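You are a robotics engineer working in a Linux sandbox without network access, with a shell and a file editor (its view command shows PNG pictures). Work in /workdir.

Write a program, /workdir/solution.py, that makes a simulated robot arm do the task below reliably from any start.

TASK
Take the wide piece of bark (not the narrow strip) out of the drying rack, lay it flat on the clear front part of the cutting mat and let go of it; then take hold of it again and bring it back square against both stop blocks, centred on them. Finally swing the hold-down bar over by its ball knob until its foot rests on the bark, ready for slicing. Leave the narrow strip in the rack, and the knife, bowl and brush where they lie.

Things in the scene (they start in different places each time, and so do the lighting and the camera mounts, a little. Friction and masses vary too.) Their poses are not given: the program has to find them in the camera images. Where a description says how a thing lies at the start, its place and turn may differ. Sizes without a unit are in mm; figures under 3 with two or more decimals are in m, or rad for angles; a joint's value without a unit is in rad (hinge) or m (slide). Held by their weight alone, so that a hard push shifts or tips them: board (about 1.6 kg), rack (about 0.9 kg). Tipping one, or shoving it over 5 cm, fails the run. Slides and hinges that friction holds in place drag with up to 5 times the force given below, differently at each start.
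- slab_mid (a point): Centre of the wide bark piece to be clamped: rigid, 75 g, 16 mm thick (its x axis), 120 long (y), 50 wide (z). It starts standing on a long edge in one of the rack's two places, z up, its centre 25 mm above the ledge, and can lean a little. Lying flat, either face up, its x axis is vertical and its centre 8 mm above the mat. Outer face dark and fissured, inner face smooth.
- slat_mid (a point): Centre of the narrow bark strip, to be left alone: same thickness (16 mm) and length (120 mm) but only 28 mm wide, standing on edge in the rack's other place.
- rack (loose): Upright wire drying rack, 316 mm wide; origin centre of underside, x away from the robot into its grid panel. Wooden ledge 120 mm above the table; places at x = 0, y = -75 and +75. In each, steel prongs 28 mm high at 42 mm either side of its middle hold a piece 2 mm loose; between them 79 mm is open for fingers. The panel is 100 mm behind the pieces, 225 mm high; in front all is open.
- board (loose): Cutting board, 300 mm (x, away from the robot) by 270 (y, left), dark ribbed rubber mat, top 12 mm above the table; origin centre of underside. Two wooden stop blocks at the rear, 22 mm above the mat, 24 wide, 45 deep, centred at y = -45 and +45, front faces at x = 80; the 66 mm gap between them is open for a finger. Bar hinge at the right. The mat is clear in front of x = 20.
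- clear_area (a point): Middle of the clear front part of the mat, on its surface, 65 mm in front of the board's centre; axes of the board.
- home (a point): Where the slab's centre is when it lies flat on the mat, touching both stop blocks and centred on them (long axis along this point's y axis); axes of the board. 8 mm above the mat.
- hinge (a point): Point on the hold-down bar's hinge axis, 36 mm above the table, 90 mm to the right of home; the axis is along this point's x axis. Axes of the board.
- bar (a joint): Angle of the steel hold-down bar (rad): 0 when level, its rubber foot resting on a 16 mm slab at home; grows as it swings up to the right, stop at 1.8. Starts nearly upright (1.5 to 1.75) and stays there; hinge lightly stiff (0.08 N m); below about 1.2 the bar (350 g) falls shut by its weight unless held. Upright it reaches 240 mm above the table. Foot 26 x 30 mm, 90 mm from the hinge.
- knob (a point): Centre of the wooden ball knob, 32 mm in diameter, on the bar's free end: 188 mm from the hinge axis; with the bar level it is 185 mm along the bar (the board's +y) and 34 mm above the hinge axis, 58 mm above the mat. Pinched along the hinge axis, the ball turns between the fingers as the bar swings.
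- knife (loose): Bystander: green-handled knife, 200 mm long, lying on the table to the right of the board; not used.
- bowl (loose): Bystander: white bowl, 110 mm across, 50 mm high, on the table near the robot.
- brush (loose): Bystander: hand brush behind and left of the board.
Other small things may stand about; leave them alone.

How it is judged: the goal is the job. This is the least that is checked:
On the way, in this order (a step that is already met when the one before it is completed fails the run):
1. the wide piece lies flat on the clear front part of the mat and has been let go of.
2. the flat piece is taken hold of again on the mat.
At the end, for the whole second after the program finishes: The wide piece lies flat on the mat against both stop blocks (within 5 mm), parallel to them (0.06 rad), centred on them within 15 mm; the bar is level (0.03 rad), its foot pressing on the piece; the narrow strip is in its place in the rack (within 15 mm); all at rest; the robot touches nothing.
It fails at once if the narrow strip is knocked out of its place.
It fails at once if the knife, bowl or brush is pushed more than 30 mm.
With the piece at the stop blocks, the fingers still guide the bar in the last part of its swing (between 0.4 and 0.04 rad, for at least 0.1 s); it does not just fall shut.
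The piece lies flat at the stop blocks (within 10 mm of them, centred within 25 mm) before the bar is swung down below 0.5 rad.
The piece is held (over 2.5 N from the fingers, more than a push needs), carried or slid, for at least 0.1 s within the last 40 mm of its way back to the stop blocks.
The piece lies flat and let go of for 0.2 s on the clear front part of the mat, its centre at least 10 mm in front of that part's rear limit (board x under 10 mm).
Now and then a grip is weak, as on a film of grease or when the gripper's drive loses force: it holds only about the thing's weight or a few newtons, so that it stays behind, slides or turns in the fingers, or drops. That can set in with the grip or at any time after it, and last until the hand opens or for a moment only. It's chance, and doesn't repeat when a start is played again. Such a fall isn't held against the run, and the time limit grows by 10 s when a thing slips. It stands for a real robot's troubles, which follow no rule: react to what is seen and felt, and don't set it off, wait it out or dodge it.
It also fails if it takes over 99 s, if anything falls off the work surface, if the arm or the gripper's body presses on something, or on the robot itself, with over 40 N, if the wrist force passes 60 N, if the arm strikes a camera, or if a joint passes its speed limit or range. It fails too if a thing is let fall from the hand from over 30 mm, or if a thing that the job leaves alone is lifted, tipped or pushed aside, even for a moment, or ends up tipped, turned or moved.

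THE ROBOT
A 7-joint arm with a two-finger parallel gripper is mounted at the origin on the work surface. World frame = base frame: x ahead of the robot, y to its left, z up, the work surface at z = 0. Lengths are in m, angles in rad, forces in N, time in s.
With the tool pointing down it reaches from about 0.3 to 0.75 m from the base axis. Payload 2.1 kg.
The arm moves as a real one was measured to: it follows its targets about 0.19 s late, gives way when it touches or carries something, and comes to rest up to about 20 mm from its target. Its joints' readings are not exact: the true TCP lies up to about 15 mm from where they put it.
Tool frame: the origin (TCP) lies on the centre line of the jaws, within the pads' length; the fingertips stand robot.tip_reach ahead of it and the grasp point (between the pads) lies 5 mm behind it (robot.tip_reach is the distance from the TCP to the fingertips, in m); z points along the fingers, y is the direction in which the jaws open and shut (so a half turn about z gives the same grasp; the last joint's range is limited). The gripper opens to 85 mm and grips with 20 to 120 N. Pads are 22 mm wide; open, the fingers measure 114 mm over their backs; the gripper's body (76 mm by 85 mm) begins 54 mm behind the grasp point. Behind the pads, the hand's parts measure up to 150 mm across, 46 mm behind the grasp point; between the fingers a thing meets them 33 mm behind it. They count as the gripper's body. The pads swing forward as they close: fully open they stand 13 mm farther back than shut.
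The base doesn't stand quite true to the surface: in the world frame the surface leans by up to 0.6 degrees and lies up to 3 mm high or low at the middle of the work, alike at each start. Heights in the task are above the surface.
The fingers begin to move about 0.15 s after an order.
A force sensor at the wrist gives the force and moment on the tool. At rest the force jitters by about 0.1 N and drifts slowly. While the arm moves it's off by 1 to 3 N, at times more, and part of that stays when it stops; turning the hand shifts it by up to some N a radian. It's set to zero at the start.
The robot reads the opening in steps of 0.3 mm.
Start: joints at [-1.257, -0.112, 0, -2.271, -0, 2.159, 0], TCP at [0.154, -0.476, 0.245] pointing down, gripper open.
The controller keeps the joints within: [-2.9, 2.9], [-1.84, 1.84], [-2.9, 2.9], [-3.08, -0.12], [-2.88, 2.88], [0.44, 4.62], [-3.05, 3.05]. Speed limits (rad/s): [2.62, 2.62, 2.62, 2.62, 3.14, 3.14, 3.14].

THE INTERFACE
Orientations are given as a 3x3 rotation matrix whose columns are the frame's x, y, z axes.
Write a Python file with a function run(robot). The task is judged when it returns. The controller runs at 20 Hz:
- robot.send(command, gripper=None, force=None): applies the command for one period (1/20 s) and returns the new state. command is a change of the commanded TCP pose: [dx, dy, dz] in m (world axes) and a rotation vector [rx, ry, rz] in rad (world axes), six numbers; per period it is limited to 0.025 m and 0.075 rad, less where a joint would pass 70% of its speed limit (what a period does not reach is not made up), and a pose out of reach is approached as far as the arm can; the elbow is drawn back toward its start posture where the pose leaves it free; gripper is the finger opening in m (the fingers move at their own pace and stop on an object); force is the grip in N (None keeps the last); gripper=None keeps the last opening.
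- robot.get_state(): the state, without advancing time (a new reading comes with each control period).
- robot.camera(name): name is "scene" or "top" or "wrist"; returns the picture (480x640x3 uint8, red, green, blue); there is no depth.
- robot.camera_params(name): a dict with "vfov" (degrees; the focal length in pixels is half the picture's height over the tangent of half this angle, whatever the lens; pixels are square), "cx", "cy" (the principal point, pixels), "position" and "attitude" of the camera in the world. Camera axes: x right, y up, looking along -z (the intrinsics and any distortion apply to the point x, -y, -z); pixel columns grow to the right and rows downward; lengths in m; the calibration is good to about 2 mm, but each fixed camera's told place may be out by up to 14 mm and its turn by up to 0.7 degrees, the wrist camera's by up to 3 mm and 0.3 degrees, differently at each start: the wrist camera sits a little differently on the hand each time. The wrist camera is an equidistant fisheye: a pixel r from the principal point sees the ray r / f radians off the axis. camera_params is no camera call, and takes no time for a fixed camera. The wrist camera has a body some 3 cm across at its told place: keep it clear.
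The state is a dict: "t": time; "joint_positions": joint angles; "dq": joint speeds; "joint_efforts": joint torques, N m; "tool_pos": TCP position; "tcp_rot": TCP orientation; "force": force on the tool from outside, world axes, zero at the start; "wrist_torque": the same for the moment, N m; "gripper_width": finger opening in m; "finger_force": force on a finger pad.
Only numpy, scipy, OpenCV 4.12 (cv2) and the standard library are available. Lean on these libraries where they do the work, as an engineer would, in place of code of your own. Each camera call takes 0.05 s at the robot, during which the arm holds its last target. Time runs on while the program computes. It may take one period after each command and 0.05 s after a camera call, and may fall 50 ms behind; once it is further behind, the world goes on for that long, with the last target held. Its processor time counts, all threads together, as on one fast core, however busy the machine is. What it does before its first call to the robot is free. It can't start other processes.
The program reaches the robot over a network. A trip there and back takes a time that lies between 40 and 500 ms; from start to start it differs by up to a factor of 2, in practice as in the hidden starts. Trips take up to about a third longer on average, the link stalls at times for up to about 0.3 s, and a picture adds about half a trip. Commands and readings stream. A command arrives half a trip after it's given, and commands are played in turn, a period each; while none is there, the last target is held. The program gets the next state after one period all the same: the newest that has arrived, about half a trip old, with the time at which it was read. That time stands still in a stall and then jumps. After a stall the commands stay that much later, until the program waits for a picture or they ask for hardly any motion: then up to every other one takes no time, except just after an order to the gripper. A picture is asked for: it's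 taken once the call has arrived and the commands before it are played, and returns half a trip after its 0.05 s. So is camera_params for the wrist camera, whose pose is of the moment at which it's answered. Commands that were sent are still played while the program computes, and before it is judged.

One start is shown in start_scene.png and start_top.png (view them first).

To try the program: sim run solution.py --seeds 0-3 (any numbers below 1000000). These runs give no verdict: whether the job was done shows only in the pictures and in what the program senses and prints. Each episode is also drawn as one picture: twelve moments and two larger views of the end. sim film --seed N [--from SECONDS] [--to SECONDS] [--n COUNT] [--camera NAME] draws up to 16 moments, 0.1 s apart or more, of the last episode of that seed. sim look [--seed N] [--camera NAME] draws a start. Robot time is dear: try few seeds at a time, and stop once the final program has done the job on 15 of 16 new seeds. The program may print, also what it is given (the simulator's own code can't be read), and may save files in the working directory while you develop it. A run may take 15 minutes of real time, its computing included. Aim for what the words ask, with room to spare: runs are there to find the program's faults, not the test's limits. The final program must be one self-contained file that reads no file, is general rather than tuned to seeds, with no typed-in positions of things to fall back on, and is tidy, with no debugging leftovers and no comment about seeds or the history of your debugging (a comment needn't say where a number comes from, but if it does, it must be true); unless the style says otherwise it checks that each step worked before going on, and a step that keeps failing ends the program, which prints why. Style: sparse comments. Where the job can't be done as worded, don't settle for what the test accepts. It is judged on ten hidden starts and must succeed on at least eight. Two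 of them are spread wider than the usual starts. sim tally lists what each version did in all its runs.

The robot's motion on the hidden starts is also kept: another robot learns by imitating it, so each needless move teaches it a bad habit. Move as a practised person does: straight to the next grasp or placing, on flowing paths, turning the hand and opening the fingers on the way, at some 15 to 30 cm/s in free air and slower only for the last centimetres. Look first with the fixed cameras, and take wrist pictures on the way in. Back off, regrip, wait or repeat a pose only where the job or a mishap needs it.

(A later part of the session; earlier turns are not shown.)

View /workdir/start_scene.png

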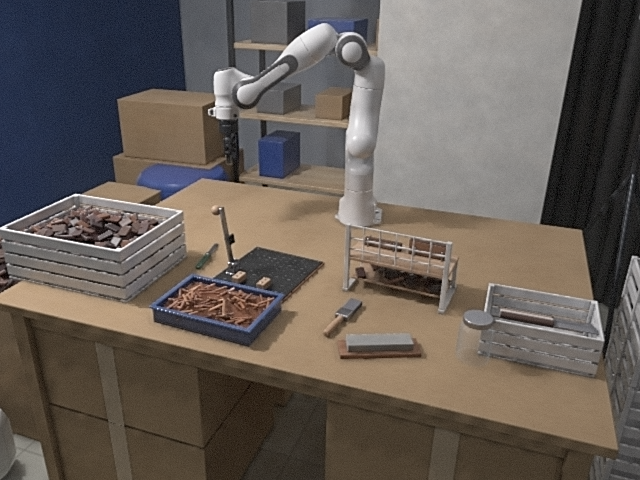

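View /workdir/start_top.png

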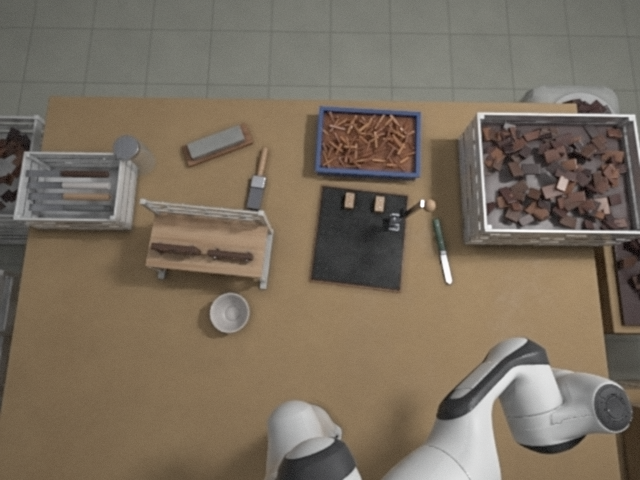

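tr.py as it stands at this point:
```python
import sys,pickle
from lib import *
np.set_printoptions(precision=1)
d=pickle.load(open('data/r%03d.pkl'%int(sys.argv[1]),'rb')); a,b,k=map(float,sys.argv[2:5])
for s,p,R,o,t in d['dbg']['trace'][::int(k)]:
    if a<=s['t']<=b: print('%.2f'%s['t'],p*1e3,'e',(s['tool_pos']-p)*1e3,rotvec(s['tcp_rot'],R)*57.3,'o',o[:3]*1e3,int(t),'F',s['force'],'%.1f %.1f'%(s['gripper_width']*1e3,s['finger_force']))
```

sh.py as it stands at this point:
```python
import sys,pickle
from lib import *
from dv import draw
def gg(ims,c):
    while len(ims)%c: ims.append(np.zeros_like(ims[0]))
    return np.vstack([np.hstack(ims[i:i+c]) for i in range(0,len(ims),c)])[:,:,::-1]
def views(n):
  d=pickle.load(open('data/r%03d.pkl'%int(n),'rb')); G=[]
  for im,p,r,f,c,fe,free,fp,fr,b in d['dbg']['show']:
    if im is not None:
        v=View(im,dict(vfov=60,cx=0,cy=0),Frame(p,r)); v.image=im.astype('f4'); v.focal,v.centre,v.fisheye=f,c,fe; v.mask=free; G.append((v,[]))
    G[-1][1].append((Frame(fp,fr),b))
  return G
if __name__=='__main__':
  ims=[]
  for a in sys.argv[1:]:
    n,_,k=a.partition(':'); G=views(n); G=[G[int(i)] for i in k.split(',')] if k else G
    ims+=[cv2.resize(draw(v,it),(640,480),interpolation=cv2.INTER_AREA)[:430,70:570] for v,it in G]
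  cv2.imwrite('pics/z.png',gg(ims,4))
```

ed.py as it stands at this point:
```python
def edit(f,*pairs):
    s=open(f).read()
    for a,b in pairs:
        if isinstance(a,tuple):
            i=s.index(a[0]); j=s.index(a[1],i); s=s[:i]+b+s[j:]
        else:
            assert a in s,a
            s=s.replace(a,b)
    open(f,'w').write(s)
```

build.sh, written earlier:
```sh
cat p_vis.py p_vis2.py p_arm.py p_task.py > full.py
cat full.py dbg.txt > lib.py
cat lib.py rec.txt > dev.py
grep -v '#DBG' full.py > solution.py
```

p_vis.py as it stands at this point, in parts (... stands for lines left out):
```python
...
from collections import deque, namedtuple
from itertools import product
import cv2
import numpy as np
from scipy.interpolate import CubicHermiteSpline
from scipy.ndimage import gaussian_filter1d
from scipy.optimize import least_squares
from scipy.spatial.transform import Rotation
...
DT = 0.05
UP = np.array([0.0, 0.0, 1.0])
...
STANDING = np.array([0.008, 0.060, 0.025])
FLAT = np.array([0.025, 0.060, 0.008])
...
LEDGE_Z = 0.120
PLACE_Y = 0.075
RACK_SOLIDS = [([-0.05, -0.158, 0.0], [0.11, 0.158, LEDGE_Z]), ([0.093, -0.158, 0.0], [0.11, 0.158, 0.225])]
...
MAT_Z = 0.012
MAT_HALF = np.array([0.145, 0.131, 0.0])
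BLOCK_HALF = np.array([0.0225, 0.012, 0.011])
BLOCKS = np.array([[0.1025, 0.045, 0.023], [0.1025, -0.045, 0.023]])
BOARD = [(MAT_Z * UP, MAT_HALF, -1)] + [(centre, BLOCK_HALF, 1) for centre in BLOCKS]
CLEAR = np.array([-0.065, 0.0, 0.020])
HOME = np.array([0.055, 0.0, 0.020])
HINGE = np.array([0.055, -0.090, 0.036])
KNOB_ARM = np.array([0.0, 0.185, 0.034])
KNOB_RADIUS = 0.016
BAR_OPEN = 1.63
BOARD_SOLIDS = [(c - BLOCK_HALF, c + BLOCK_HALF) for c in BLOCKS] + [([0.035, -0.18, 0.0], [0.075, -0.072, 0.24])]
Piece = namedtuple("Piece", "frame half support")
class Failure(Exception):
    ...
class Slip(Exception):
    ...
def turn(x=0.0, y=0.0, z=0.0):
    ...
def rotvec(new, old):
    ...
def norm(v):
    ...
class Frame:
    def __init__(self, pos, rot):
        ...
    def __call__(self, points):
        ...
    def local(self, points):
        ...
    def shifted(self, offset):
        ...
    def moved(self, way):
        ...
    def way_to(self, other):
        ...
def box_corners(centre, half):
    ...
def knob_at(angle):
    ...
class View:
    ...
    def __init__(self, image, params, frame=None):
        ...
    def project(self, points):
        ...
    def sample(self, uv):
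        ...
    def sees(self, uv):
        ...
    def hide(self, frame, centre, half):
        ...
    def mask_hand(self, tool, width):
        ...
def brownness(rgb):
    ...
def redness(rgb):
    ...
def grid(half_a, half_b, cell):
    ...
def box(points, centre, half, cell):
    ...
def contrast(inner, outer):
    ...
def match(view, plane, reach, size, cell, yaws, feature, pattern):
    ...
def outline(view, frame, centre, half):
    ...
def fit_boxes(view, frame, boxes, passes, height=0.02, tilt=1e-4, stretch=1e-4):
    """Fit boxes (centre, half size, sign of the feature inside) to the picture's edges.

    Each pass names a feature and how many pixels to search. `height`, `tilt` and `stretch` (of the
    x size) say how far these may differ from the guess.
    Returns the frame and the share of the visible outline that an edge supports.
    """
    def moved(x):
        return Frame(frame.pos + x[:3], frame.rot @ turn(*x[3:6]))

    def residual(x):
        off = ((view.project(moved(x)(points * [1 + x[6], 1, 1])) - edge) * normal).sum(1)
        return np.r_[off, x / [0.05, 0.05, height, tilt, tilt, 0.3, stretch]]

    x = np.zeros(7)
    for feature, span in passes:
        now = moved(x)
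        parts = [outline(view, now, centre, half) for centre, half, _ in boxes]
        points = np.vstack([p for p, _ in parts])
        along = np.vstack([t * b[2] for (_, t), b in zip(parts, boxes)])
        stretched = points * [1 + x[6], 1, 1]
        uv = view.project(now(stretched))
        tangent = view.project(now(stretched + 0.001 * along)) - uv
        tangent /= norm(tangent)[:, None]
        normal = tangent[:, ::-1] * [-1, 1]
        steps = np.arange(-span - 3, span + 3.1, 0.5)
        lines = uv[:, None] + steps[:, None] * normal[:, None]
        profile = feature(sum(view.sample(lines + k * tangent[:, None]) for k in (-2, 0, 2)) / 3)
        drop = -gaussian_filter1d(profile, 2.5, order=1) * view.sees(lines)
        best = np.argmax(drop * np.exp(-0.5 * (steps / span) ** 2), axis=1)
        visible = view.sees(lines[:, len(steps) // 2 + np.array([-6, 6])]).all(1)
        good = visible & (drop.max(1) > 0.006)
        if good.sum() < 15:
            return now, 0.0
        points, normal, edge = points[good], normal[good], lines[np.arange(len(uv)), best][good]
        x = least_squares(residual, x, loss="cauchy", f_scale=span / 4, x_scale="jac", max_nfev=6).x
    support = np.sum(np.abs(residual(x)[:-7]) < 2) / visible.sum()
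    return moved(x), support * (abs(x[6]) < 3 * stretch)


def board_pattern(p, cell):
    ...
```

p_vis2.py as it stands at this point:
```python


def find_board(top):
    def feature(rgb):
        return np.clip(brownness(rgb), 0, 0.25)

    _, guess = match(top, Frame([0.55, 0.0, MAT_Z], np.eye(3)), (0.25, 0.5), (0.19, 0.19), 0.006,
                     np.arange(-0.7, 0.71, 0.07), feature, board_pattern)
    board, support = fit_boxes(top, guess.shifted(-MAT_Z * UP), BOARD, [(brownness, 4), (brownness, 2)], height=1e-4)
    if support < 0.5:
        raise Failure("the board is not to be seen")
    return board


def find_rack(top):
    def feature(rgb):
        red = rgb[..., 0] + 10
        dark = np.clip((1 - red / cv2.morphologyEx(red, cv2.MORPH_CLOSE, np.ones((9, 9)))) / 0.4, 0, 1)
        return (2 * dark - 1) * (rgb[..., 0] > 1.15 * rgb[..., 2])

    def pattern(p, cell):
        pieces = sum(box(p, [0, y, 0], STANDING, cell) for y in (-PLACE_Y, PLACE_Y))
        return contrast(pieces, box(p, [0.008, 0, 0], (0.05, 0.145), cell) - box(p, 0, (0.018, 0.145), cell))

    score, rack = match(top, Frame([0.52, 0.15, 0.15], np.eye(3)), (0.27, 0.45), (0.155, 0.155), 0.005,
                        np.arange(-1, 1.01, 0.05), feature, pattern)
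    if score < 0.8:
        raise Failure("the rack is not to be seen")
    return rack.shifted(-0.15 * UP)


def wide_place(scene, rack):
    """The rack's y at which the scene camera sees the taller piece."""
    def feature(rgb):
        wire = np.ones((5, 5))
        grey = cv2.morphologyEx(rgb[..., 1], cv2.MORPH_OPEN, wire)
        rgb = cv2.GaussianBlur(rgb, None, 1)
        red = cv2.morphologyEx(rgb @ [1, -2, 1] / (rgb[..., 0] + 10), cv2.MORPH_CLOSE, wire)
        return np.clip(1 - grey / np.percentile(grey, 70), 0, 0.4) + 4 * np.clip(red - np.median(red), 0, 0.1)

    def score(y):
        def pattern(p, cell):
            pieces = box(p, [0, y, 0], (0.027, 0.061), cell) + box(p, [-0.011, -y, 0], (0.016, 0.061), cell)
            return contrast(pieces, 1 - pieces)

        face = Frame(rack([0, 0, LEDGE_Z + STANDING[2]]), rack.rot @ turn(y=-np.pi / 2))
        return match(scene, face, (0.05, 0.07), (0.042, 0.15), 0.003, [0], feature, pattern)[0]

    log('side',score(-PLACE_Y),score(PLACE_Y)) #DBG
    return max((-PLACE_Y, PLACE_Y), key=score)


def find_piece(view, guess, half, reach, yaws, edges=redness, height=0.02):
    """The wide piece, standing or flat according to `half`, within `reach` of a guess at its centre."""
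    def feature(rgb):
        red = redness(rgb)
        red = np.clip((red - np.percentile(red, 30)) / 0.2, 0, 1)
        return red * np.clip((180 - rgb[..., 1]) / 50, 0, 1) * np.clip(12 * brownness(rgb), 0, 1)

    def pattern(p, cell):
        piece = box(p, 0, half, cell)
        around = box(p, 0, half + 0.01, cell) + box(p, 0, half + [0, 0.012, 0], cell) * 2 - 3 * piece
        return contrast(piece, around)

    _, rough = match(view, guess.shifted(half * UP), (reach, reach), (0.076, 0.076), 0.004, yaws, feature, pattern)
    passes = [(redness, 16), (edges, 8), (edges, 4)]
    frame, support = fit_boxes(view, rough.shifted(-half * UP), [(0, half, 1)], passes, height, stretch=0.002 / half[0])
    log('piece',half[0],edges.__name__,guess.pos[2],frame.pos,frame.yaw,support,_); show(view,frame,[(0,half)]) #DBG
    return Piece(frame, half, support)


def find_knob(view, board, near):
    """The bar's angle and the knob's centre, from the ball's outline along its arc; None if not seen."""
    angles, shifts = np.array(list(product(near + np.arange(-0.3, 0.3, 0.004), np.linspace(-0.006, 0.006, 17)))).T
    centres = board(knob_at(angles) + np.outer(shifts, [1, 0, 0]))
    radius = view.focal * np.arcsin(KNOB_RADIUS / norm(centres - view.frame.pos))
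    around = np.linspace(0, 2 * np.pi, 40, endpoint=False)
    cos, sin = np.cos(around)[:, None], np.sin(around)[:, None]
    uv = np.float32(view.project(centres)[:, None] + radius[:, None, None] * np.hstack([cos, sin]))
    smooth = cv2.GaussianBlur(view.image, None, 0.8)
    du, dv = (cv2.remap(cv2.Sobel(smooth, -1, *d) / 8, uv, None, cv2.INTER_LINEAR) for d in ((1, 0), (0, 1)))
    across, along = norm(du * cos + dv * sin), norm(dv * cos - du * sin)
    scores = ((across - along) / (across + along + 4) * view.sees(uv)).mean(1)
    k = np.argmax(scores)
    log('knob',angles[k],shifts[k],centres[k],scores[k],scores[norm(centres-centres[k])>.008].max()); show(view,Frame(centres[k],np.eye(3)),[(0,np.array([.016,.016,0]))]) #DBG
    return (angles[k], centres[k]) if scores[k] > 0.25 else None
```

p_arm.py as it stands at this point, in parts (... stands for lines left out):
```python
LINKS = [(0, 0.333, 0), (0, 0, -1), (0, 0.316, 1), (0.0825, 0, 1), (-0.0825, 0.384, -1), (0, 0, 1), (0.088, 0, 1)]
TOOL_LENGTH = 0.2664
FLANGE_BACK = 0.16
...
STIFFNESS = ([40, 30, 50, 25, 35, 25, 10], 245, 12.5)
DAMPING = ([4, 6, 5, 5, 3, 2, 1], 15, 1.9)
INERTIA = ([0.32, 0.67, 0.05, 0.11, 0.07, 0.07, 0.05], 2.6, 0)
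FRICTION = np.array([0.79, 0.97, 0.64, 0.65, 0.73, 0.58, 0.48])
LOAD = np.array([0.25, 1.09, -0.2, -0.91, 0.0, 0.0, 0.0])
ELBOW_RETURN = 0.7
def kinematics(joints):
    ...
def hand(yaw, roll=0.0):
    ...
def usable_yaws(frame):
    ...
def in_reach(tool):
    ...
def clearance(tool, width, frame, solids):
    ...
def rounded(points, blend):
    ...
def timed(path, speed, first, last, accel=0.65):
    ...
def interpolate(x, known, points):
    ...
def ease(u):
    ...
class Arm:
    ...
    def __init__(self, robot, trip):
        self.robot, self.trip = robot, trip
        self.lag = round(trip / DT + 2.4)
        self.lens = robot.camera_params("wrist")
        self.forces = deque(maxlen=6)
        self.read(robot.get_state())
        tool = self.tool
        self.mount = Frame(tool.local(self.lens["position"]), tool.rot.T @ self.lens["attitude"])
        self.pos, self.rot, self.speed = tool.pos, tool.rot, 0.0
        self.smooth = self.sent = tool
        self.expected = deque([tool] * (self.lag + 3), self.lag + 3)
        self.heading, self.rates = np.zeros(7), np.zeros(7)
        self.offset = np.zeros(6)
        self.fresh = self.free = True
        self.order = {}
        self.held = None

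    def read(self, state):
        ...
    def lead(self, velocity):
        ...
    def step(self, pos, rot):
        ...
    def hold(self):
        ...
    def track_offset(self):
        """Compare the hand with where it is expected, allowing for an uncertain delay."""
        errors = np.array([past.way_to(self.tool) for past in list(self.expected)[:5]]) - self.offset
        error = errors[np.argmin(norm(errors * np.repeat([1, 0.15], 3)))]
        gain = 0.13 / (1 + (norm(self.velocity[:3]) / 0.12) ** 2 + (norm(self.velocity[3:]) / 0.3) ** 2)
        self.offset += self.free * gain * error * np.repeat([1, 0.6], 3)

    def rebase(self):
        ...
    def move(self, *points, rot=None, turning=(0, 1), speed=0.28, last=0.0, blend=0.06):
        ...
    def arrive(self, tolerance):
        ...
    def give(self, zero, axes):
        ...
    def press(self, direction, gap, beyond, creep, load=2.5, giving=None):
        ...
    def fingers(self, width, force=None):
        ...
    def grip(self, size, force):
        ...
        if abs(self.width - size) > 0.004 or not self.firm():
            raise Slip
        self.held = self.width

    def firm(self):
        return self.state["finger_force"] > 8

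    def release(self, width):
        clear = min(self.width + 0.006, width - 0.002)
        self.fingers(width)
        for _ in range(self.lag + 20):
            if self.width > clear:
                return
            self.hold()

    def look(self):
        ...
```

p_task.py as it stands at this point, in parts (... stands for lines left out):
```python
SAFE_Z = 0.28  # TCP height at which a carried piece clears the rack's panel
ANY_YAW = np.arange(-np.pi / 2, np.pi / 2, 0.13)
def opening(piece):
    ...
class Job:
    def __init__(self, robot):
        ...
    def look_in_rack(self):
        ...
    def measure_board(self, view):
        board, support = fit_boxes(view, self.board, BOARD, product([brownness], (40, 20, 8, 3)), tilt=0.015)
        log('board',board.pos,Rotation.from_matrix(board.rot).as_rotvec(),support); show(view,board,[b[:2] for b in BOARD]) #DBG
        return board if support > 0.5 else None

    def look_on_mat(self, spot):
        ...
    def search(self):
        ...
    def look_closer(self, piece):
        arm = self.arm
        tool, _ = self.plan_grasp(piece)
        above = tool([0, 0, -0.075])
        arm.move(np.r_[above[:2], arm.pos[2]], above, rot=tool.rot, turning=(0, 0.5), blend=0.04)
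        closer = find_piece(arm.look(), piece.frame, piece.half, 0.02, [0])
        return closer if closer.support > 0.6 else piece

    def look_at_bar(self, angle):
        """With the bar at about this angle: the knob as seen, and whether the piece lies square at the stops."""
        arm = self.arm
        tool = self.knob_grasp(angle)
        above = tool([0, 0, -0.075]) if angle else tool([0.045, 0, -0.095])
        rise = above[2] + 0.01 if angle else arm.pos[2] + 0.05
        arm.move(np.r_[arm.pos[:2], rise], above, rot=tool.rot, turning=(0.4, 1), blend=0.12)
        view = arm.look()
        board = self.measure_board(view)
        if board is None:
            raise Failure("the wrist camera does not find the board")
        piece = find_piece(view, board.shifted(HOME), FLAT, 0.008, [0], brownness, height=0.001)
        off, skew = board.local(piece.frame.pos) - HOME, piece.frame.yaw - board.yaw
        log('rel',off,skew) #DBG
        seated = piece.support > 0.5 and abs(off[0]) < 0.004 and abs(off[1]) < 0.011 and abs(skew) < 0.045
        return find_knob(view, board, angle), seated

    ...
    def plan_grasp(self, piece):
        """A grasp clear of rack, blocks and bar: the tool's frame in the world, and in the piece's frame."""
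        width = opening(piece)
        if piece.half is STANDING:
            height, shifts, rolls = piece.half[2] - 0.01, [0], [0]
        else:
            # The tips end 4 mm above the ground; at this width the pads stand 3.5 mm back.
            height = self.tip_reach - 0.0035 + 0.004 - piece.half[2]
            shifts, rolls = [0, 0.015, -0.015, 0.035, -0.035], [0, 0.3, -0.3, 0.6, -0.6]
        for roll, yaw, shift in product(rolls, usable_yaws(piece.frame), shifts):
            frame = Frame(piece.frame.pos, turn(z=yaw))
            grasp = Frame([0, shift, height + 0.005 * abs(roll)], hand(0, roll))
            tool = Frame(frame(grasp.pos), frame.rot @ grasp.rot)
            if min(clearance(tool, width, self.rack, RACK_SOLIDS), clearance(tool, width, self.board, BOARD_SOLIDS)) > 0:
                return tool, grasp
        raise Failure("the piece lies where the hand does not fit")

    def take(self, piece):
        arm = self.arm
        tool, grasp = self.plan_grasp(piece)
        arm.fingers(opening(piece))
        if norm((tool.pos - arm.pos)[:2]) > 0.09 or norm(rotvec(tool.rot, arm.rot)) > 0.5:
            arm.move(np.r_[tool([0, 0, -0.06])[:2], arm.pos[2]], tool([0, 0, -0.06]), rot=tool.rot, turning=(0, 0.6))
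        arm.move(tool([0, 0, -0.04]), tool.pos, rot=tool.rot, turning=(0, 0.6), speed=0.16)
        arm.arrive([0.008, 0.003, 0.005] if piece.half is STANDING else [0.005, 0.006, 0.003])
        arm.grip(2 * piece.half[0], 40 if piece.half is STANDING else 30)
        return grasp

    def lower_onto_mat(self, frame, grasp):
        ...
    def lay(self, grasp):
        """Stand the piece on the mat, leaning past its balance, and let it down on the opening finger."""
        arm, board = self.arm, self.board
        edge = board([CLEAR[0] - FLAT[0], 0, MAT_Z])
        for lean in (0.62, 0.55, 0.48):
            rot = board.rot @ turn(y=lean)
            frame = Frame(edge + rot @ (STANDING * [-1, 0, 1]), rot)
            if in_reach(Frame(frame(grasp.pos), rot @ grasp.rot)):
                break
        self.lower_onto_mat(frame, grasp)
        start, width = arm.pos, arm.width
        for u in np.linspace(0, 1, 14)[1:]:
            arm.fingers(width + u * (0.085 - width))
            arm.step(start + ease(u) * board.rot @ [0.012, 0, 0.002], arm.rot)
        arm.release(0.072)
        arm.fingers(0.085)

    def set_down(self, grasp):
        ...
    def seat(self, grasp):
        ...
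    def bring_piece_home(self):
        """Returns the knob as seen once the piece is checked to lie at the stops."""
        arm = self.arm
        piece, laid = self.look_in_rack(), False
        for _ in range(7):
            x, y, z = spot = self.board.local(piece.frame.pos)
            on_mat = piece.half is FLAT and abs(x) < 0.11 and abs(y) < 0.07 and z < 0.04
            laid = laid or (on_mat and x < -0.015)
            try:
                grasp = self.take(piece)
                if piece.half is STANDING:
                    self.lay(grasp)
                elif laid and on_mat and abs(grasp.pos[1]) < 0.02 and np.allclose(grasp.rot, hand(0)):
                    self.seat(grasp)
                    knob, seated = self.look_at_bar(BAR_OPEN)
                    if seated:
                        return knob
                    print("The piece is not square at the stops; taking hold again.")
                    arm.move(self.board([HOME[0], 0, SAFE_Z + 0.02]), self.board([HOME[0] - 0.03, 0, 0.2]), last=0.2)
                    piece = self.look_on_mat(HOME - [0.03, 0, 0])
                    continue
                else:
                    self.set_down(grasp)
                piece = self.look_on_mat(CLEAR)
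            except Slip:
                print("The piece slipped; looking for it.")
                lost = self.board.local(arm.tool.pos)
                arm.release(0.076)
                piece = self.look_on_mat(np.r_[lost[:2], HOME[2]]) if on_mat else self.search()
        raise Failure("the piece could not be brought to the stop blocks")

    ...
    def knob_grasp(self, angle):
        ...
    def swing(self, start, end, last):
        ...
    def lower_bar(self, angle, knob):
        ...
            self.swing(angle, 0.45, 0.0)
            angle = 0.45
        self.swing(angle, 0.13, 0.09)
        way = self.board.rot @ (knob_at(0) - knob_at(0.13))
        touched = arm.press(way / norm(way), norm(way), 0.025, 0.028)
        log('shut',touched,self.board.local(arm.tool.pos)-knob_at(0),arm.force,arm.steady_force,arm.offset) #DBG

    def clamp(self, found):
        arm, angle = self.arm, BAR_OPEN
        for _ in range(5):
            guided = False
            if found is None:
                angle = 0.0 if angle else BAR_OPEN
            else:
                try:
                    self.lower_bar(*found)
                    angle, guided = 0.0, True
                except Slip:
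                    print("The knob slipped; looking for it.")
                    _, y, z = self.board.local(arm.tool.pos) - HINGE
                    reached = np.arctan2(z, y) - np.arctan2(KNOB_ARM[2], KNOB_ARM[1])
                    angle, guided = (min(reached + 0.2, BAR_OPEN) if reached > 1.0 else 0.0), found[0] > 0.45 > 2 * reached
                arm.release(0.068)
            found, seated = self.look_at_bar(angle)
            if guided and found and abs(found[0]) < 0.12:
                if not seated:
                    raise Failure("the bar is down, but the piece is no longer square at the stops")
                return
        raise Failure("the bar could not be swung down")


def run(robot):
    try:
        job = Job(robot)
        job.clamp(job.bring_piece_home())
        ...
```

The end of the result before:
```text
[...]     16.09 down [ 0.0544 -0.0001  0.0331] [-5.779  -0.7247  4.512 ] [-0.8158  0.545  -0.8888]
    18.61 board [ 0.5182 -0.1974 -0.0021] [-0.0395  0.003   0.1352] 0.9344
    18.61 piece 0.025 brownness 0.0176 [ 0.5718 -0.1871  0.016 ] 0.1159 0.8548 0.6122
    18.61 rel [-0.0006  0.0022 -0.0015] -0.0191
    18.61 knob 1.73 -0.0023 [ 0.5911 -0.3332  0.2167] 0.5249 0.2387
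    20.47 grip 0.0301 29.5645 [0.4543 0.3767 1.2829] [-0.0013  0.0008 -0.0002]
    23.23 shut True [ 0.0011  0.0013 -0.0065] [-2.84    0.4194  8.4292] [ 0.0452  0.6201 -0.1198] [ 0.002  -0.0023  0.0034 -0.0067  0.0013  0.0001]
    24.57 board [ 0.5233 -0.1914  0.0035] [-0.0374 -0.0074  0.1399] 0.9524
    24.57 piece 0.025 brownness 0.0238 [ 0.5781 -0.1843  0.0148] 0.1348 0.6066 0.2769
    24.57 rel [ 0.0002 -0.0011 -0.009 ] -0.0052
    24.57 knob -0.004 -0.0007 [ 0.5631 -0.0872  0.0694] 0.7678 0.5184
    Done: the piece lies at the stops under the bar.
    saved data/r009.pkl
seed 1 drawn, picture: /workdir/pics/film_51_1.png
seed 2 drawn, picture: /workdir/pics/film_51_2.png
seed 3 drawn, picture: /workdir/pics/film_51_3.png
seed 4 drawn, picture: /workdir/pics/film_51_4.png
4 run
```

```bash
cd /workdir; python3 tr.py 9 4 6.3 2; echo; python3 tr.py 9 9 11.5 2; python3 - <<'E'
from sh import *
cv2.imwrite('pics/r.png',gg([cv2.resize(views(n)[k][0].image.astype('u1')[0:170,250:410],None,fx=3,fy=3,interpolation=cv2.INTER_CUBIC) for n,k in ((7,2),(10,3),(8,2),(9,2))],4))
E
sim film --seed 3 --from 9.4 --to 11.2 --n 12 --camera wrist
```

View /workdir/pics/r.png

```text
4.19 [514.6 128.3 241.8] e [ -3.7 -10.   19.5] [ 0.1  0.2 -0.4] o [-1.7 -0.8  1.7] 1 F [-0.1  0.3 -0. ] 60.0 0.0
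4.29 [517.4 134.4 227.4] e [ -6.5 -16.1  33.8] [ 0.1  0.2 -0.8] o [-1.7 -1.2  2. ] 1 F [ 0.   0.5 -0.1] 60.0 0.0
4.38 [520.1 140.2 212.8] e [ -8.9 -21.6  47.9] [ 0.2  0.2 -1.1] o [-1.8 -1.8  2.7] 1 F [-0.3  0.4  0.2] 59.4 0.0
4.47 [522.3 144.9 197.7] e [-10.2 -24.7  60.3] [ 0.2  0.1 -1.1] o [-1.9 -2.5  4.1] 1 F [-0.6  0.5  0.7] 56.1 0.0
4.58 [523.7 148.  182.2] e [ -9.5 -23.8  68.3] [ 0.2  0.2 -0.8] o [-2.1 -3.1  5.5] 1 F [-0.1  1.5  0.6] 56.1 0.0
4.68 [524.  148.5 167.1] e [ -6.6 -18.6  69.5] [ 0.1  0.2 -0.5] o [-2.2 -3.6  6.7] 1 F [ 0.7 -0.   0. ] 56.1 0.0
4.78 [524.  148.5 157.6] e [ -3.8 -12.9  64. ] [ 0.1  0.3 -0.2] o [-2.2 -3.9  7.5] 1 F [-0.1 -0.3  2. ] 56.1 0.0
4.87 [524.  148.5 154.1] e [-1.8 -8.6 54.5] [ 0.1  0.3 -0. ] o [-2.2 -4.3  8.4] 1 F [1.1 2.2 1.9] 56.1 0.0
4.97 [524.  148.5 154.1] e [ 0.3 -3.9 37.1] [0.  0.3 0. ] o [-2.1 -4.5  9.5] 1 F [-0.3  1.   0.2] 56.1 0.0
5.08 [524.  148.5 154.1] e [ 1.1 -1.2 19.3] [-0.   0.3  0. ] o [-2.  -4.5 10. ] 1 F [ 0.4  2.9 -0.1] 56.1 0.0
5.18 [524.  148.5 154.1] e [ 1.4 -0.   5.6] [-0.   0.3  0.1] o [-1.9 -4.5 10.2] 1 F [ 0.1  0.8 -1.1] 56.1 0.0
5.28 [524.  148.5 154.1] e [ 1.6  0.9 -2.5] [0.1 0.3 0.1] o [-1.6 -4.4  9.9] 1 F [-0.1  0.8 -0.2] 56.1 0.0
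5.38 [524.  148.5 154.1] e [ 1.9  1.6 -5.8] [0.1 0.3 0.1] o [-1.3 -4.   8.7] 1 F [-0.4  0.8 -0.1] 56.1 0.0
5.47 [524.  148.5 154.1] e [ 2.1  2.  -6.8] [0.  0.3 0.1] o [-0.9 -3.7  7.4] 1 F [ 0.3  0.6 -0.2] 56.1 0.0
5.57 [524.  148.5 154.1] e [ 2.1  2.3 -7.3] [-0.   0.2  0.2] o [-0.6 -3.3  6.3] 1 F [0.1 0.9 0.4] 56.1 0.0
5.68 [524.  148.5 154.1] e [ 2.   2.5 -7.8] [-0.1  0.2  0.1] o [-0.3 -2.9  5.2] 1 F [0.  0.9 0.2] 55.5 0.0
5.78 [524.  148.5 154.1] e [ 2.1  2.4 -8.1] [-0.1  0.2  0.1] o [-0.  -2.6  4. ] 1 F [0.  0.8 0.3] 41.6 0.0
5.88 [524.  148.5 154.1] e [ 2.1  2.3 -8.4] [-0.1  0.2 -0. ] o [ 0.3 -2.3  2.7] 1 F [-0.2  0.8 -0. ] 26.5 0.0
5.98 [524.  148.5 154.1] e [ 2.   2.2 -8. ] [-0.1  0.2 -0. ] o [ 0.3 -2.3  2.7] 0 F [-0.6  0.4 -0.7] 15.6 39.6
6.08 [525.8 150.6 148.3] e [-0.  -0.2 -1.2] [-0.1  0.1 -0.1] o [ 2.1 -0.2 -4.8] 1 F [ 0.1  0.8 -0.8] 15.6 39.6
6.18 [525.8 150.6 153.7] e [ 0.1 -0.6 -5.2] [-0.1 -0.  -0.1] o [ 2.1 -0.3 -4.5] 1 F [-0.   0.7 -0.7] 15.6 39.6
6.28 [525.8 150.6 166.1] e [  0.2  -0.9 -16.4] [-0.  -0.1 -0.1] o [ 2.1 -0.5 -4.3] 1 F [-0.6  0.4 -0.6] 15.6 39.6

9.09 [ 450.3 -188.7   56.2] e [-3.6 -5.6 45.9] [0.3 0.3 0.1] o [1.2 5.6 1.3] 1 F [1.7 0.3 1.2] 15.6 39.7
9.17 [ 450.3 -188.7   53.2] e [-3.3 -5.8 37.4] [0.3 0.4 0.1] o [0.9 5.1 2.4] 1 F [1.1 0.5 1.8] 15.6 39.7
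9.28 [ 450.3 -188.7   50.2] e [-3.1 -6.  26.3] [0.2 0.4 0.2] o [0.6 4.5 3.4] 1 F [2.6 0.1 0.8] 15.6 39.7
9.38 [ 450.3 -188.7   47.2] e [-3.1 -6.  17.8] [0.2 0.4 0.3] o [0.3 3.9 3.9] 1 F [1.6 1.  0.5] 15.6 39.7
9.48 [ 450.3 -188.7   44.2] e [-3.3 -6.  13.9] [0.2 0.5 0.3] o [-0.2  3.   4. ] 1 F [2.  0.9 0.9] 15.6 39.7
9.57 [ 450.3 -188.7   41.2] e [-3.4 -6.1 12.7] [0.1 0.5 0.4] o [-0.7  2.1  4. ] 1 F [1.7 0.6 1.5] 15.6 39.7
9.68 [ 450.3 -188.7   38.2] e [-3.3 -6.1 11.5] [0.1 0.4 0.4] o [-1.2  1.3  4.1] 1 F [1.7 0.7 1.4] 15.6 39.7
9.78 [ 450.3 -188.7   35.2] e [-3.3 -6.1 10.6] [0.1 0.4 0.4] o [-1.6  0.4  3.9] 1 F [1.7 0.5 1.3] 15.6 39.7
9.87 [ 450.3 -188.7   32.2] e [-3.3 -6.1 10.4] [0.  0.4 0.4] o [-2.1 -0.4  3.7] 1 F [1.3 0.3 1.2] 15.6 39.7
9.98 [ 450.3 -188.7   29.2] e [-3.3 -6.   9.8] [-0.1  0.4  0.3] o [-2.5 -1.3  3.4] 1 F [2.1 0.9 8.7] 15.6 40.8
10.09 [ 447.6 -194.6   39.1] e [-0.2  0.  -0.1] [-0.2  0.3  0.1] o [-5.6 -7.6  6.6] 0 F [0.1 0.9 5.4] 15.6 40.1
10.18 [ 449.  -194.4   39.3] e [-1.5 -0.1 -0.4] [-0.3  0.3 -0. ] o [-5.6 -7.6  6.6] 0 F [-0.2  1.2  7. ] 15.6 40.2
10.26 [ 451.3 -194.1   39.7] e [-3.7 -0.4 -1. ] [-0.4  0.3 -0.1] o [-5.6 -7.6  6.6] 0 F [-0.9  1.2  8.6] 15.6 40.4
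10.38 [ 454.  -193.8   40.2] e [-6.1 -0.6 -1.6] [-0.5  0.3 -0.2] o [-5.6 -7.6  6.6] 0 F [-2.   1.3 11.3] 15.6 40.5
10.48 [ 456.6 -193.5   40.6] e [-7.8 -1.1 -1.6] [-0.5  0.2 -0.2] o [-5.6 -7.6  6.6] 0 F [0.1 0.5 2.4] 16.2 3.1
10.57 [ 458.6 -193.2   40.9] e [-6.6 -0.7 -2.4] [-0.5  0.  -0.1] o [-5.6 -7.6  6.6] 0 F [1.5 0.6 1.3] 25.7 0.1
10.68 [ 459.3 -193.1   41. ] e [-8.  -0.3 -1.5] [-0.5  0.7 -0.1] o [-5.6 -7.6  6.6] 0 F [-3.4 -0.5  6.9] 37.1 2.6
10.78 [ 459.3 -193.1   41. ] e [-9.2 -0.3  0.7] [-0.4  1.3 -0.3] o [-5.6 -7.6  6.6] 0 F [-3.6  0.3  6. ] 47.7 2.6
10.88 [ 459.3 -193.1   43. ] e [-8.9 -0.5  0.4] [-0.5  1.5 -0.4] o [-7.1 -7.6  7.2] 1 F [-4.1  0.7  6.8] 58.6 2.8
10.99 [ 459.3 -193.1   45.5] e [-7.8 -0.9 -1. ] [-0.6  2.8 -0.4] o [-8.4 -7.8  7.9] 1 F [-3.8  1.   7.3] 70.0 3.2
11.08 [ 459.3 -193.1   50.9] e [-7.  -1.  -5.8] [-1.1  6.1 -0.4] o [-9.4 -8.   8.5] 1 F [-3.8  0.8  7.4] 79.8 3.0
11.18 [ 459.3 -193.1   58.5] e [ -3.7  -0.8 -13.2] [-1.7 10.4 -0.3] o [-9.7 -8.1  8.8] 1 F [ 2.5 -0.4  1.9] 78.1 0.6
11.27 [ 459.3 -192.8   68.3] e [  0.8   0.2 -22.5] [-2.4 15.6 -0.1] o [-9.2 -8.   9. ] 1 F [2.4 0.9 1.6] 77.6 0.1
11.37 [ 459.1 -191.8   78.1] e [  5.1  -0.1 -33.1] [-3.2 20.5  0.1] o [-8.7 -7.8  8.8] 1 F [1.  1.5 1.1] 85.1 0.0
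11.49 [ 458.9 -190.2   85.5] e [ 11.5   0.8 -41.2] [-3.5 22.7 -0. ] o [-8.2 -7.7  8.3] 1 F [ 3.1  1.2 -0.4] 85.1 0.0
picture: /workdir/pics/part_1_3.png
```

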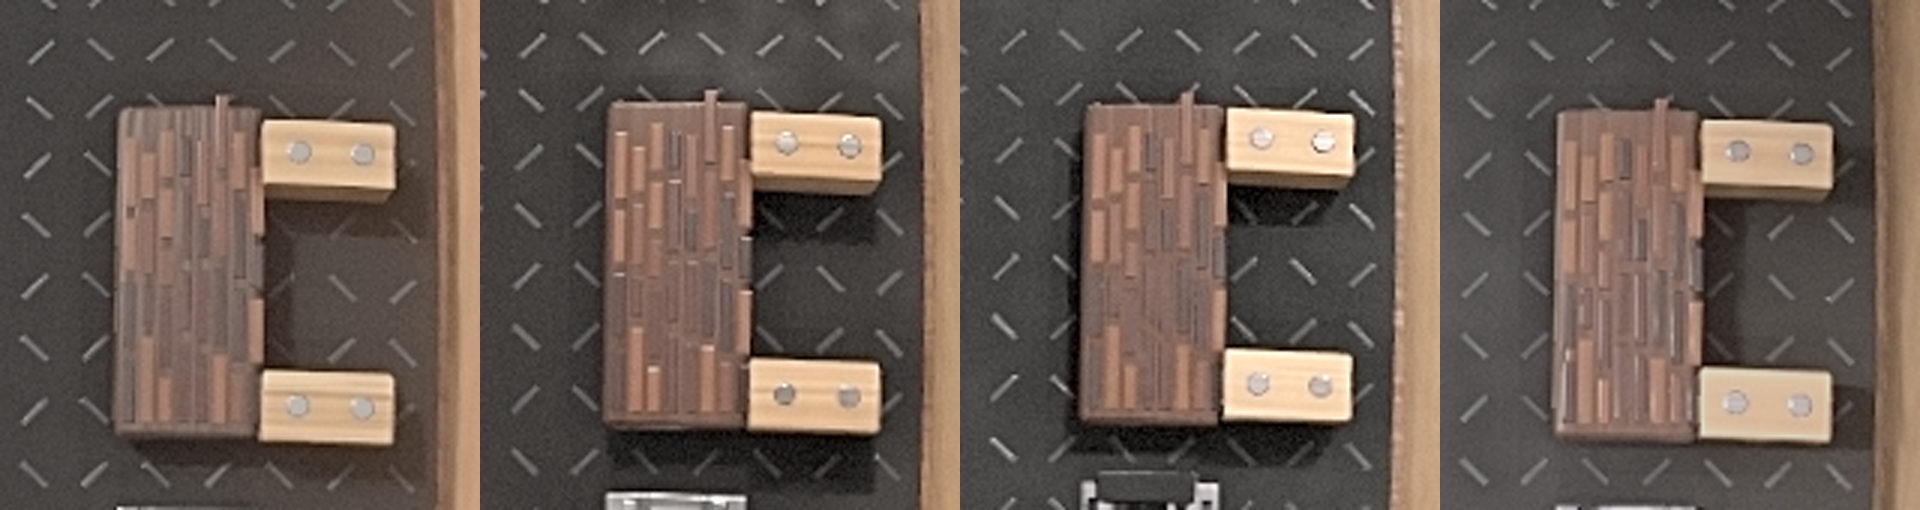

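View /workdir/pics/part_1_3.png

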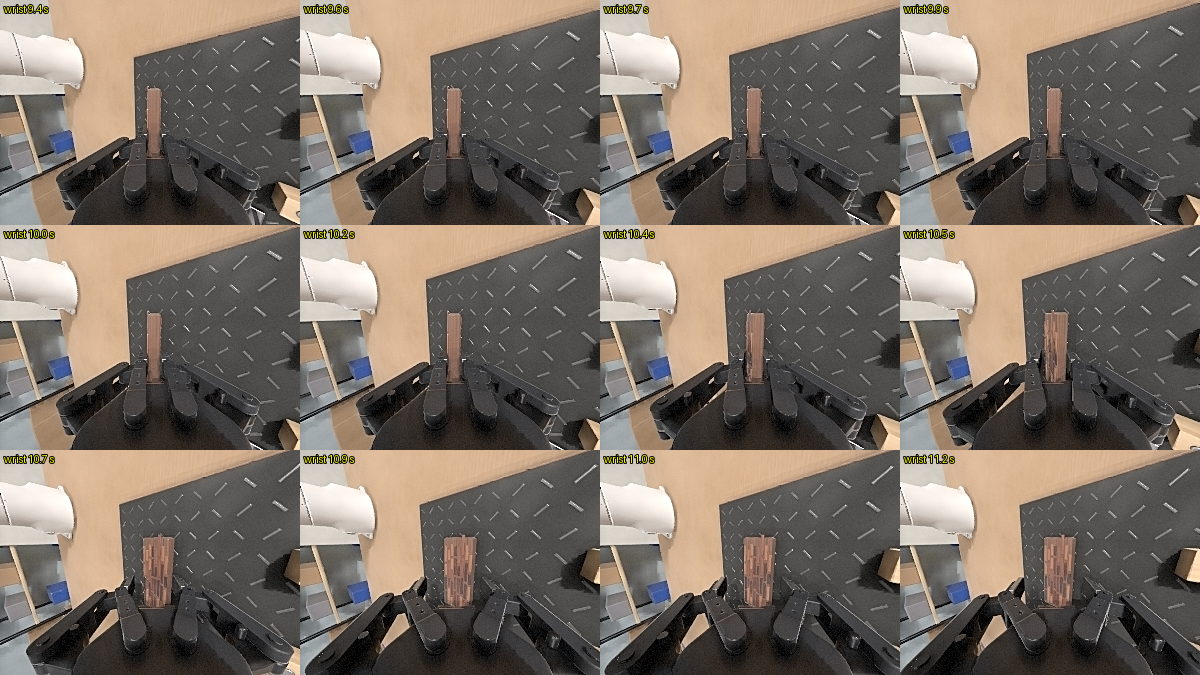

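```bash
cd /workdir; python3 - <<'E'
from ed import edit
edit('p_vis.py',
("    def residual(x):\n        off = ((view.project(moved(x)(points * [1 + x[6], 1, 1])) - edge) * normal).sum(1)\n        return np.r_[off, x / [0.05, 0.05, height, tilt, tilt, 0.3, stretch]]\n",
'''    def misfit(x):
        return ((view.project(moved(x)(points * [1 + x[6], 1, 1])) - edge) * normal).sum(1)

    def residual(x):
        off = misfit(x) / (span / 4)
        return np.r_[np.sign(off) * np.sqrt(np.log1p(off ** 2)), x / [0.05, 0.05, height, tilt, tilt, 0.3, stretch]]
'''),
('loss="cauchy", f_scale=span / 4, ',''),("np.abs(residual(x)[:-7])","np.abs(misfit(x))"))
edit('p_vis2.py',("def find_knob(view, board, near):","def find_knob(view, board, low, high):"),("near + np.arange(-0.3, 0.3, 0.004)","np.arange(low, high, 0.004)"))
edit('p_arm.py',("deque([tool] * (self.lag + 3), self.lag + 3)","deque([tool] * (self.lag + 8), self.lag + 8)"),("list(self.expected)[:5]","list(self.expected)[:10]"),
("    def release(self, width):\n        clear = min(self.width + 0.006, width - 0.002)\n","    def release(self, width, clear=None):\n        clear = clear or min(self.width + 0.006, width - 0.002)\n"))
edit('p_task.py',("tilt=0.015","tilt=0.03"),("piece.support > 0.5 and abs(off","piece.support > 0.4 and abs(off"),
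("piece.half[2] - 0.01, [0]","piece.half[2] - 0.008, [0]"),
("        return grasp\n","        return Frame(grasp(tool.local(arm.pos) * [1, 0, 1]), grasp.rot)\n"),
("        start, width = arm.pos, arm.width\n","        start, width = arm.pos, arm.width\n"),
("start + ease(u) * board.rot @ [0.012, 0, 0.002]","start + ease(1.3 * u - 0.3) * board.rot @ [0.012, 0, 0.005]"),
("        arm.release(0.072)\n        arm.fingers(0.085)\n","        arm.release(0.085, clear=0.07)\n"),
("laid = laid or (on_mat and x < -0.015)","laid = laid or (on_mat and (np.abs(spot - CLEAR) < 0.045).all())"),
('''    def look_at_bar(self, angle):
        """With the bar at about this angle: the knob as seen, and whether the piece lies square at the stops."""
        arm = self.arm
        tool = self.knob_grasp(angle)
        above = tool([0, 0, -0.075]) if angle else tool([0.045, 0, -0.095])
        rise = above[2] + 0.01 if angle else arm.pos[2] + 0.05
''','''    def look_at_bar(self, raised):
        """The knob as seen, and whether the piece lies square at the stops."""
        arm = self.arm
        tool = self.knob_grasp(BAR_OPEN if raised else 0)
        above = tool([0, 0, -0.075] if raised else [0.045, 0, -0.095])
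        rise = above[2] + 0.01 if raised else arm.pos[2] + 0.05
'''),
("find_knob(view, board, angle), seated","find_knob(view, board, *((1.1, 1.86) if raised else (-0.1, 0.3))), seated"),
("self.look_at_bar(BAR_OPEN)","self.look_at_bar(raised=True)"),
(("    def clamp(","\n\ndef run"),'''    def clamp(self, found):
        arm, raised = self.arm, True
        for _ in range(5):
            guided = False
            if found is None:
                raised = not raised
            else:
                try:
                    self.lower_bar(*found)
                    raised, guided = False, True
                except Slip:
                    print("The knob slipped; looking for it.")
                    _, y, z = self.board.local(arm.tool.pos) - HINGE
                    reached = np.arctan2(z, y) - np.arctan2(KNOB_ARM[2], KNOB_ARM[1])
                    raised, guided = reached > 1.0, reached < 0.2 and found[0] > 0.45
                arm.release(0.068)
            found, seated = self.look_at_bar(raised)
            if guided and found and abs(found[0]) < 0.06:
                if not seated:
                    raise Failure("the bar is down, but the piece is no longer square at the stops")
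                return
        raise Failure("the bar could not be swung down")
'''))
E
sh build.sh
cat > inj.txt <<'E'

_send=_Rec.send
def _s(s,c,gripper=None,force=None):
    if gripper==0.0 and force!=20:
        s.n=getattr(s,'n',0)+1; s.k=0
    s.k=getattr(s,'k',0)+1
    for n,k in INJ:
        if getattr(s,'n',0)==n and s.k==k: gripper=.045 if n==1 else .06; print('INJECT',s.r.get_state()['tool_pos'])
    return _send(s,c,gripper,force)
_Rec.send=_s
E
inj(){ (cat dev.py inj.txt; echo "INJ=$2") > inj$1.py; sim run inj$1.py --seeds $1 | grep -v ' look ' > out$1.txt; }
inj 5 "[(1,52),(4,48)]"; inj 6 "[(1,34),(4,18)]"; inj 7 "[(1,72)]"; cat out5.txt out6.txt out7.txt
```

```text
seed 5: ran (34.15 s, 0.31 s of it while the program computed)
  peaks (forces smoothed over 0.04 s; joint_speed as a share of its limit): {'wrist_N': 9.13, 'joint_speed': 0.44}
  printed:
    0.00 side 0.2315 0.4473
    0.00 board [ 0.5889 -0.1295 -0.    ] -0.0721 rack [0.59 0.25 0.  ] 0.1 0.075 trip 0.2055
    4.43 piece 0.008 redness 0.145 [0.5974 0.3255 0.1409] 0.121 0.9833 0.7511
    6.45 grip 0.0153 40.8314 [-0.2712  0.009  -0.167 ] [-0.002  -0.0024  0.0024]
    INJECT [0.5567 0.0526 0.2772]
    The piece slipped; looking for it.
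    10.19 piece 0.025 redness 0.014 [ 0.3527  0.0932 -0.002 ] -0.7616 1.0 0.4611
    10.19 piece 0.008 redness 0.031 [0.3568 0.0889 0.0063] -0.7602 0.9412 0.5043
    10.19 piece 0.025 redness 0.128 [0.3816 0.0565 0.0825] -0.7615 0.0 0.2683
    10.19 piece 0.008 redness 0.145 [0.4283 0.0224 0.145 ] -0.7908 0.0 0.3307
    12.95 piece 0.025 redness -0.002 [0.3574 0.1028 0.0048] -0.7433 0.9747 0.7882
    15.49 grip 0.0491 32.2031 [-0.0559  0.0356 -0.4434] [0.0003 0.0008 0.0034]
    19.19 touch [-0.0037  0.0006  0.0013] [0.2675 0.9476 2.815 ] [ 1.2208  0.3642 -1.1064]
    20.44 board [ 0.5986 -0.1342  0.003 ] [-0.0242 -0.0054 -0.0594] 0.8842
    20.44 piece 0.025 brownness 0.0226 [ 0.5389 -0.1234  0.0167] -0.0957 0.9875 0.7521
    20.44 rel [-0.0602  0.0069  0.0143] [-0.0602  0.007   0.0136]
    22.19 grip 0.0494 32.4327 [1.4546 0.4359 1.2458] [-0.0009  0.0017  0.0041]
    24.19 stops True [0.0532 0.0001 0.0285] [-1.5973 -0.217  -0.2062] [-0.8337 -0.1922 -0.3019] 0.0008
    24.73 down [ 0.0532 -0.0001  0.0265] [-3.3414  1.0373  3.3834] [ 0.9411  0.4952 -0.9248]
    27.24 board [ 0.5956 -0.142  -0.0006] [-0.032  -0.0031 -0.0726] 0.9918
    27.24 piece 0.025 brownness 0.0196 [ 0.6494 -0.1417  0.018 ] -0.0724 1.0 0.6397
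    27.24 rel [-0.0013  0.0036 -0.0015] 0.0001
    27.24 knob 1.512 -0.003 [ 0.6388 -0.2513  0.2258] 0.6085 0.2546
    29.21 grip 0.0304 29.5685 [-0.2103 -0.2706  1.3991] [ 0.0001  0.0003 -0.0013]
    INJECT [ 0.6549 -0.0719  0.1389]
    The knob slipped; looking for it.
    32.47 board [ 0.5991 -0.1377  0.0042] [-0.0441 -0.012  -0.0682] 0.9813
    32.47 piece 0.025 brownness 0.0249 [ 0.6526 -0.1351  0.0243] -0.0657 0.6528 0.4295
    32.47 rel [-0.0016  0.0054 -0.0004] 0.0022
    32.47 knob 0.012 -0.0015 [ 0.6582 -0.0439  0.0729] 0.7981 0.5768
    Done: the piece lies at the stops under the bar.
    saved data/r011.pkl
seed 5 drawn, picture: /workdir/pics/film_52_5.png
1 run
seed 6: ran (11.67 s, 0.17 s of it while the program computed)
  peaks (forces smoothed over 0.04 s; joint_speed as a share of its limit): {'wrist_N': 2.91, 'joint_speed': 0.28}
  printed:
    0.00 side 0.2168 0.4269
    0.00 board [ 0.5193 -0.1856 -0.    ] -0.0437 rack [0.415 0.31  0.   ] 0.4 0.075 trip 0.0722
    4.50 piece 0.008 redness 0.145 [0.3969 0.3739 0.1415] 0.4364 1.0 0.641
    6.60 grip 0.0153 38.9359 [ 0.15   -0.5119  0.1567] [ 0.0003  0.001  -0.0003]
    INJECT [0.4024 0.3355 0.2688]
    The piece slipped; looking for it.
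    8.25 piece 0.025 redness 0.014 [0.3432 0.1885 0.0008] 0.4315 0.9344 0.773
    8.25 piece 0.008 redness 0.031 [ 0.3299  0.1831 -0.0105] 0.4787 0.56 0.5277
    8.25 piece 0.025 redness 0.128 [0.3612 0.1884 0.0952] 0.4236 0.6176 0.5207
    8.25 piece 0.008 redness 0.145 [0.3687 0.2071 0.1715] 0.4357 0.4262 0.3755
    10.16 piece 0.025 redness 0.0008 [ 0.3495  0.1913 -0.0018] 0.4617 0.7375 0.7192
    Stopped: the piece lies where the hand does not fit
    saved data/r012.pkl
seed 6 drawn, picture: /workdir/pics/film_53_6.png
1 run
seed 7: ran (32.97 s, 0.2 s of it while the program computed)
  peaks (forces smoothed over 0.04 s; joint_speed as a share of its limit): {'wrist_N': 12.45, 'joint_speed': 0.42}
  printed:
    0.00 side 0.2329 0.3231
    0.00 board [ 0.4995 -0.1959 -0.    ] -0.0758 rack [0.555 0.165 0.   ] -0.2 0.075 trip 0.0833
    4.09 piece 0.008 redness 0.145 [0.5874 0.2279 0.1426] -0.1749 1.0 0.7039
    6.16 grip 0.0153 39.2351 [-0.4153 -0.0139  0.7295] [ 0.0006  0.0005 -0.0015]
    INJECT [ 0.4469 -0.1997  0.153 ]
    The piece slipped; looking for it.
    11.01 piece 0.025 redness 0.014 [ 0.4015 -0.2047  0.0379] -0.1195 0.9844 0.3372
    11.01 piece 0.008 redness 0.031 [ 0.373  -0.2036  0.0105] -0.1186 0.0 0.484
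    11.01 piece 0.025 redness 0.128 [ 0.4133 -0.1739  0.1237] -0.1182 0.8056 0.3989
    11.01 piece 0.008 redness 0.145 [ 0.4266 -0.177   0.1462] -0.1226 0.4737 0.2998
    12.98 piece 0.025 redness 0.0379 [ 0.4003 -0.1983  0.0277] -0.108 0.962 0.4985
    14.95 grip 0.0488 31.3242 [ 0.0758 -0.1318  1.1614] [-0.0008  0.0016  0.0018]
    17.97 touch [-0.0006  0.0001  0.0081] [-0.5496 -0.421   2.9522] [ 0.1562 -0.6282 -1.5764]
    19.12 board [ 0.4978 -0.203   0.0045] [-0.025  -0.0133 -0.0716] 0.9082
    19.12 piece 0.025 brownness 0.0235 [ 0.4533 -0.2031  0.0206] -0.0763 0.9875 0.5343
    19.12 rel [-0.0441 -0.0037  0.0167] [-0.0442 -0.0036  0.0157]
    20.78 grip 0.0494 32.6852 [-0.0419 -0.4457  0.1395] [-0.0003 -0.0004 -0.0004]
    22.23 stops True [0.0555 0.0005 0.0252] [-1.8182 -0.7071 -0.562 ] [ 0.2415 -0.5805 -0.6956] -0.0012
    22.78 down [0.0556 0.0007 0.0234] [-4.4971  0.4373  4.6099] [-0.1529 -0.5927 -0.6453]
    25.29 board [ 0.4929 -0.2138  0.0011] [-0.0334  0.0013 -0.0846] 0.9669
    25.29 piece 0.025 brownness 0.0211 [ 0.5471 -0.2147  0.0195] -0.088 0.8871 0.3668
    25.29 rel [-0.0009  0.003  -0.0015] -0.0034
    25.29 knob 1.572 -0.003 [ 0.5348 -0.3345  0.2261] 0.5739 0.2443
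    27.14 grip 0.0301 29.4881 [0.1071 0.6389 2.6611] [-0.0008  0.0016  0.0007]
    29.94 shut True [ 0.0022  0.0037 -0.0061] [-3.6671 -0.5549  9.0048] [ 1.0269 -0.6612  0.4712] [ 0.003  -0.0019  0.007  -0.0102  0.0047 -0.    ]
    31.39 board [ 0.4989 -0.2074  0.006 ] [-0.039  -0.0106 -0.0799] 0.972
    31.39 piece 0.025 brownness 0.0266 [ 0.5522 -0.2092  0.0265] -0.0803 0.6897 0.4027
    31.39 rel [-0.0015  0.0016 -0.0001] -0.0006
    31.39 knob 0.0 -0.0015 [ 0.5591 -0.1142  0.0729] 0.7715 0.5366
    Done: the piece lies at the stops under the bar.
    saved data/r013.pkl
seed 7 drawn, picture: /workdir/pics/film_54_7.png
1 run
```

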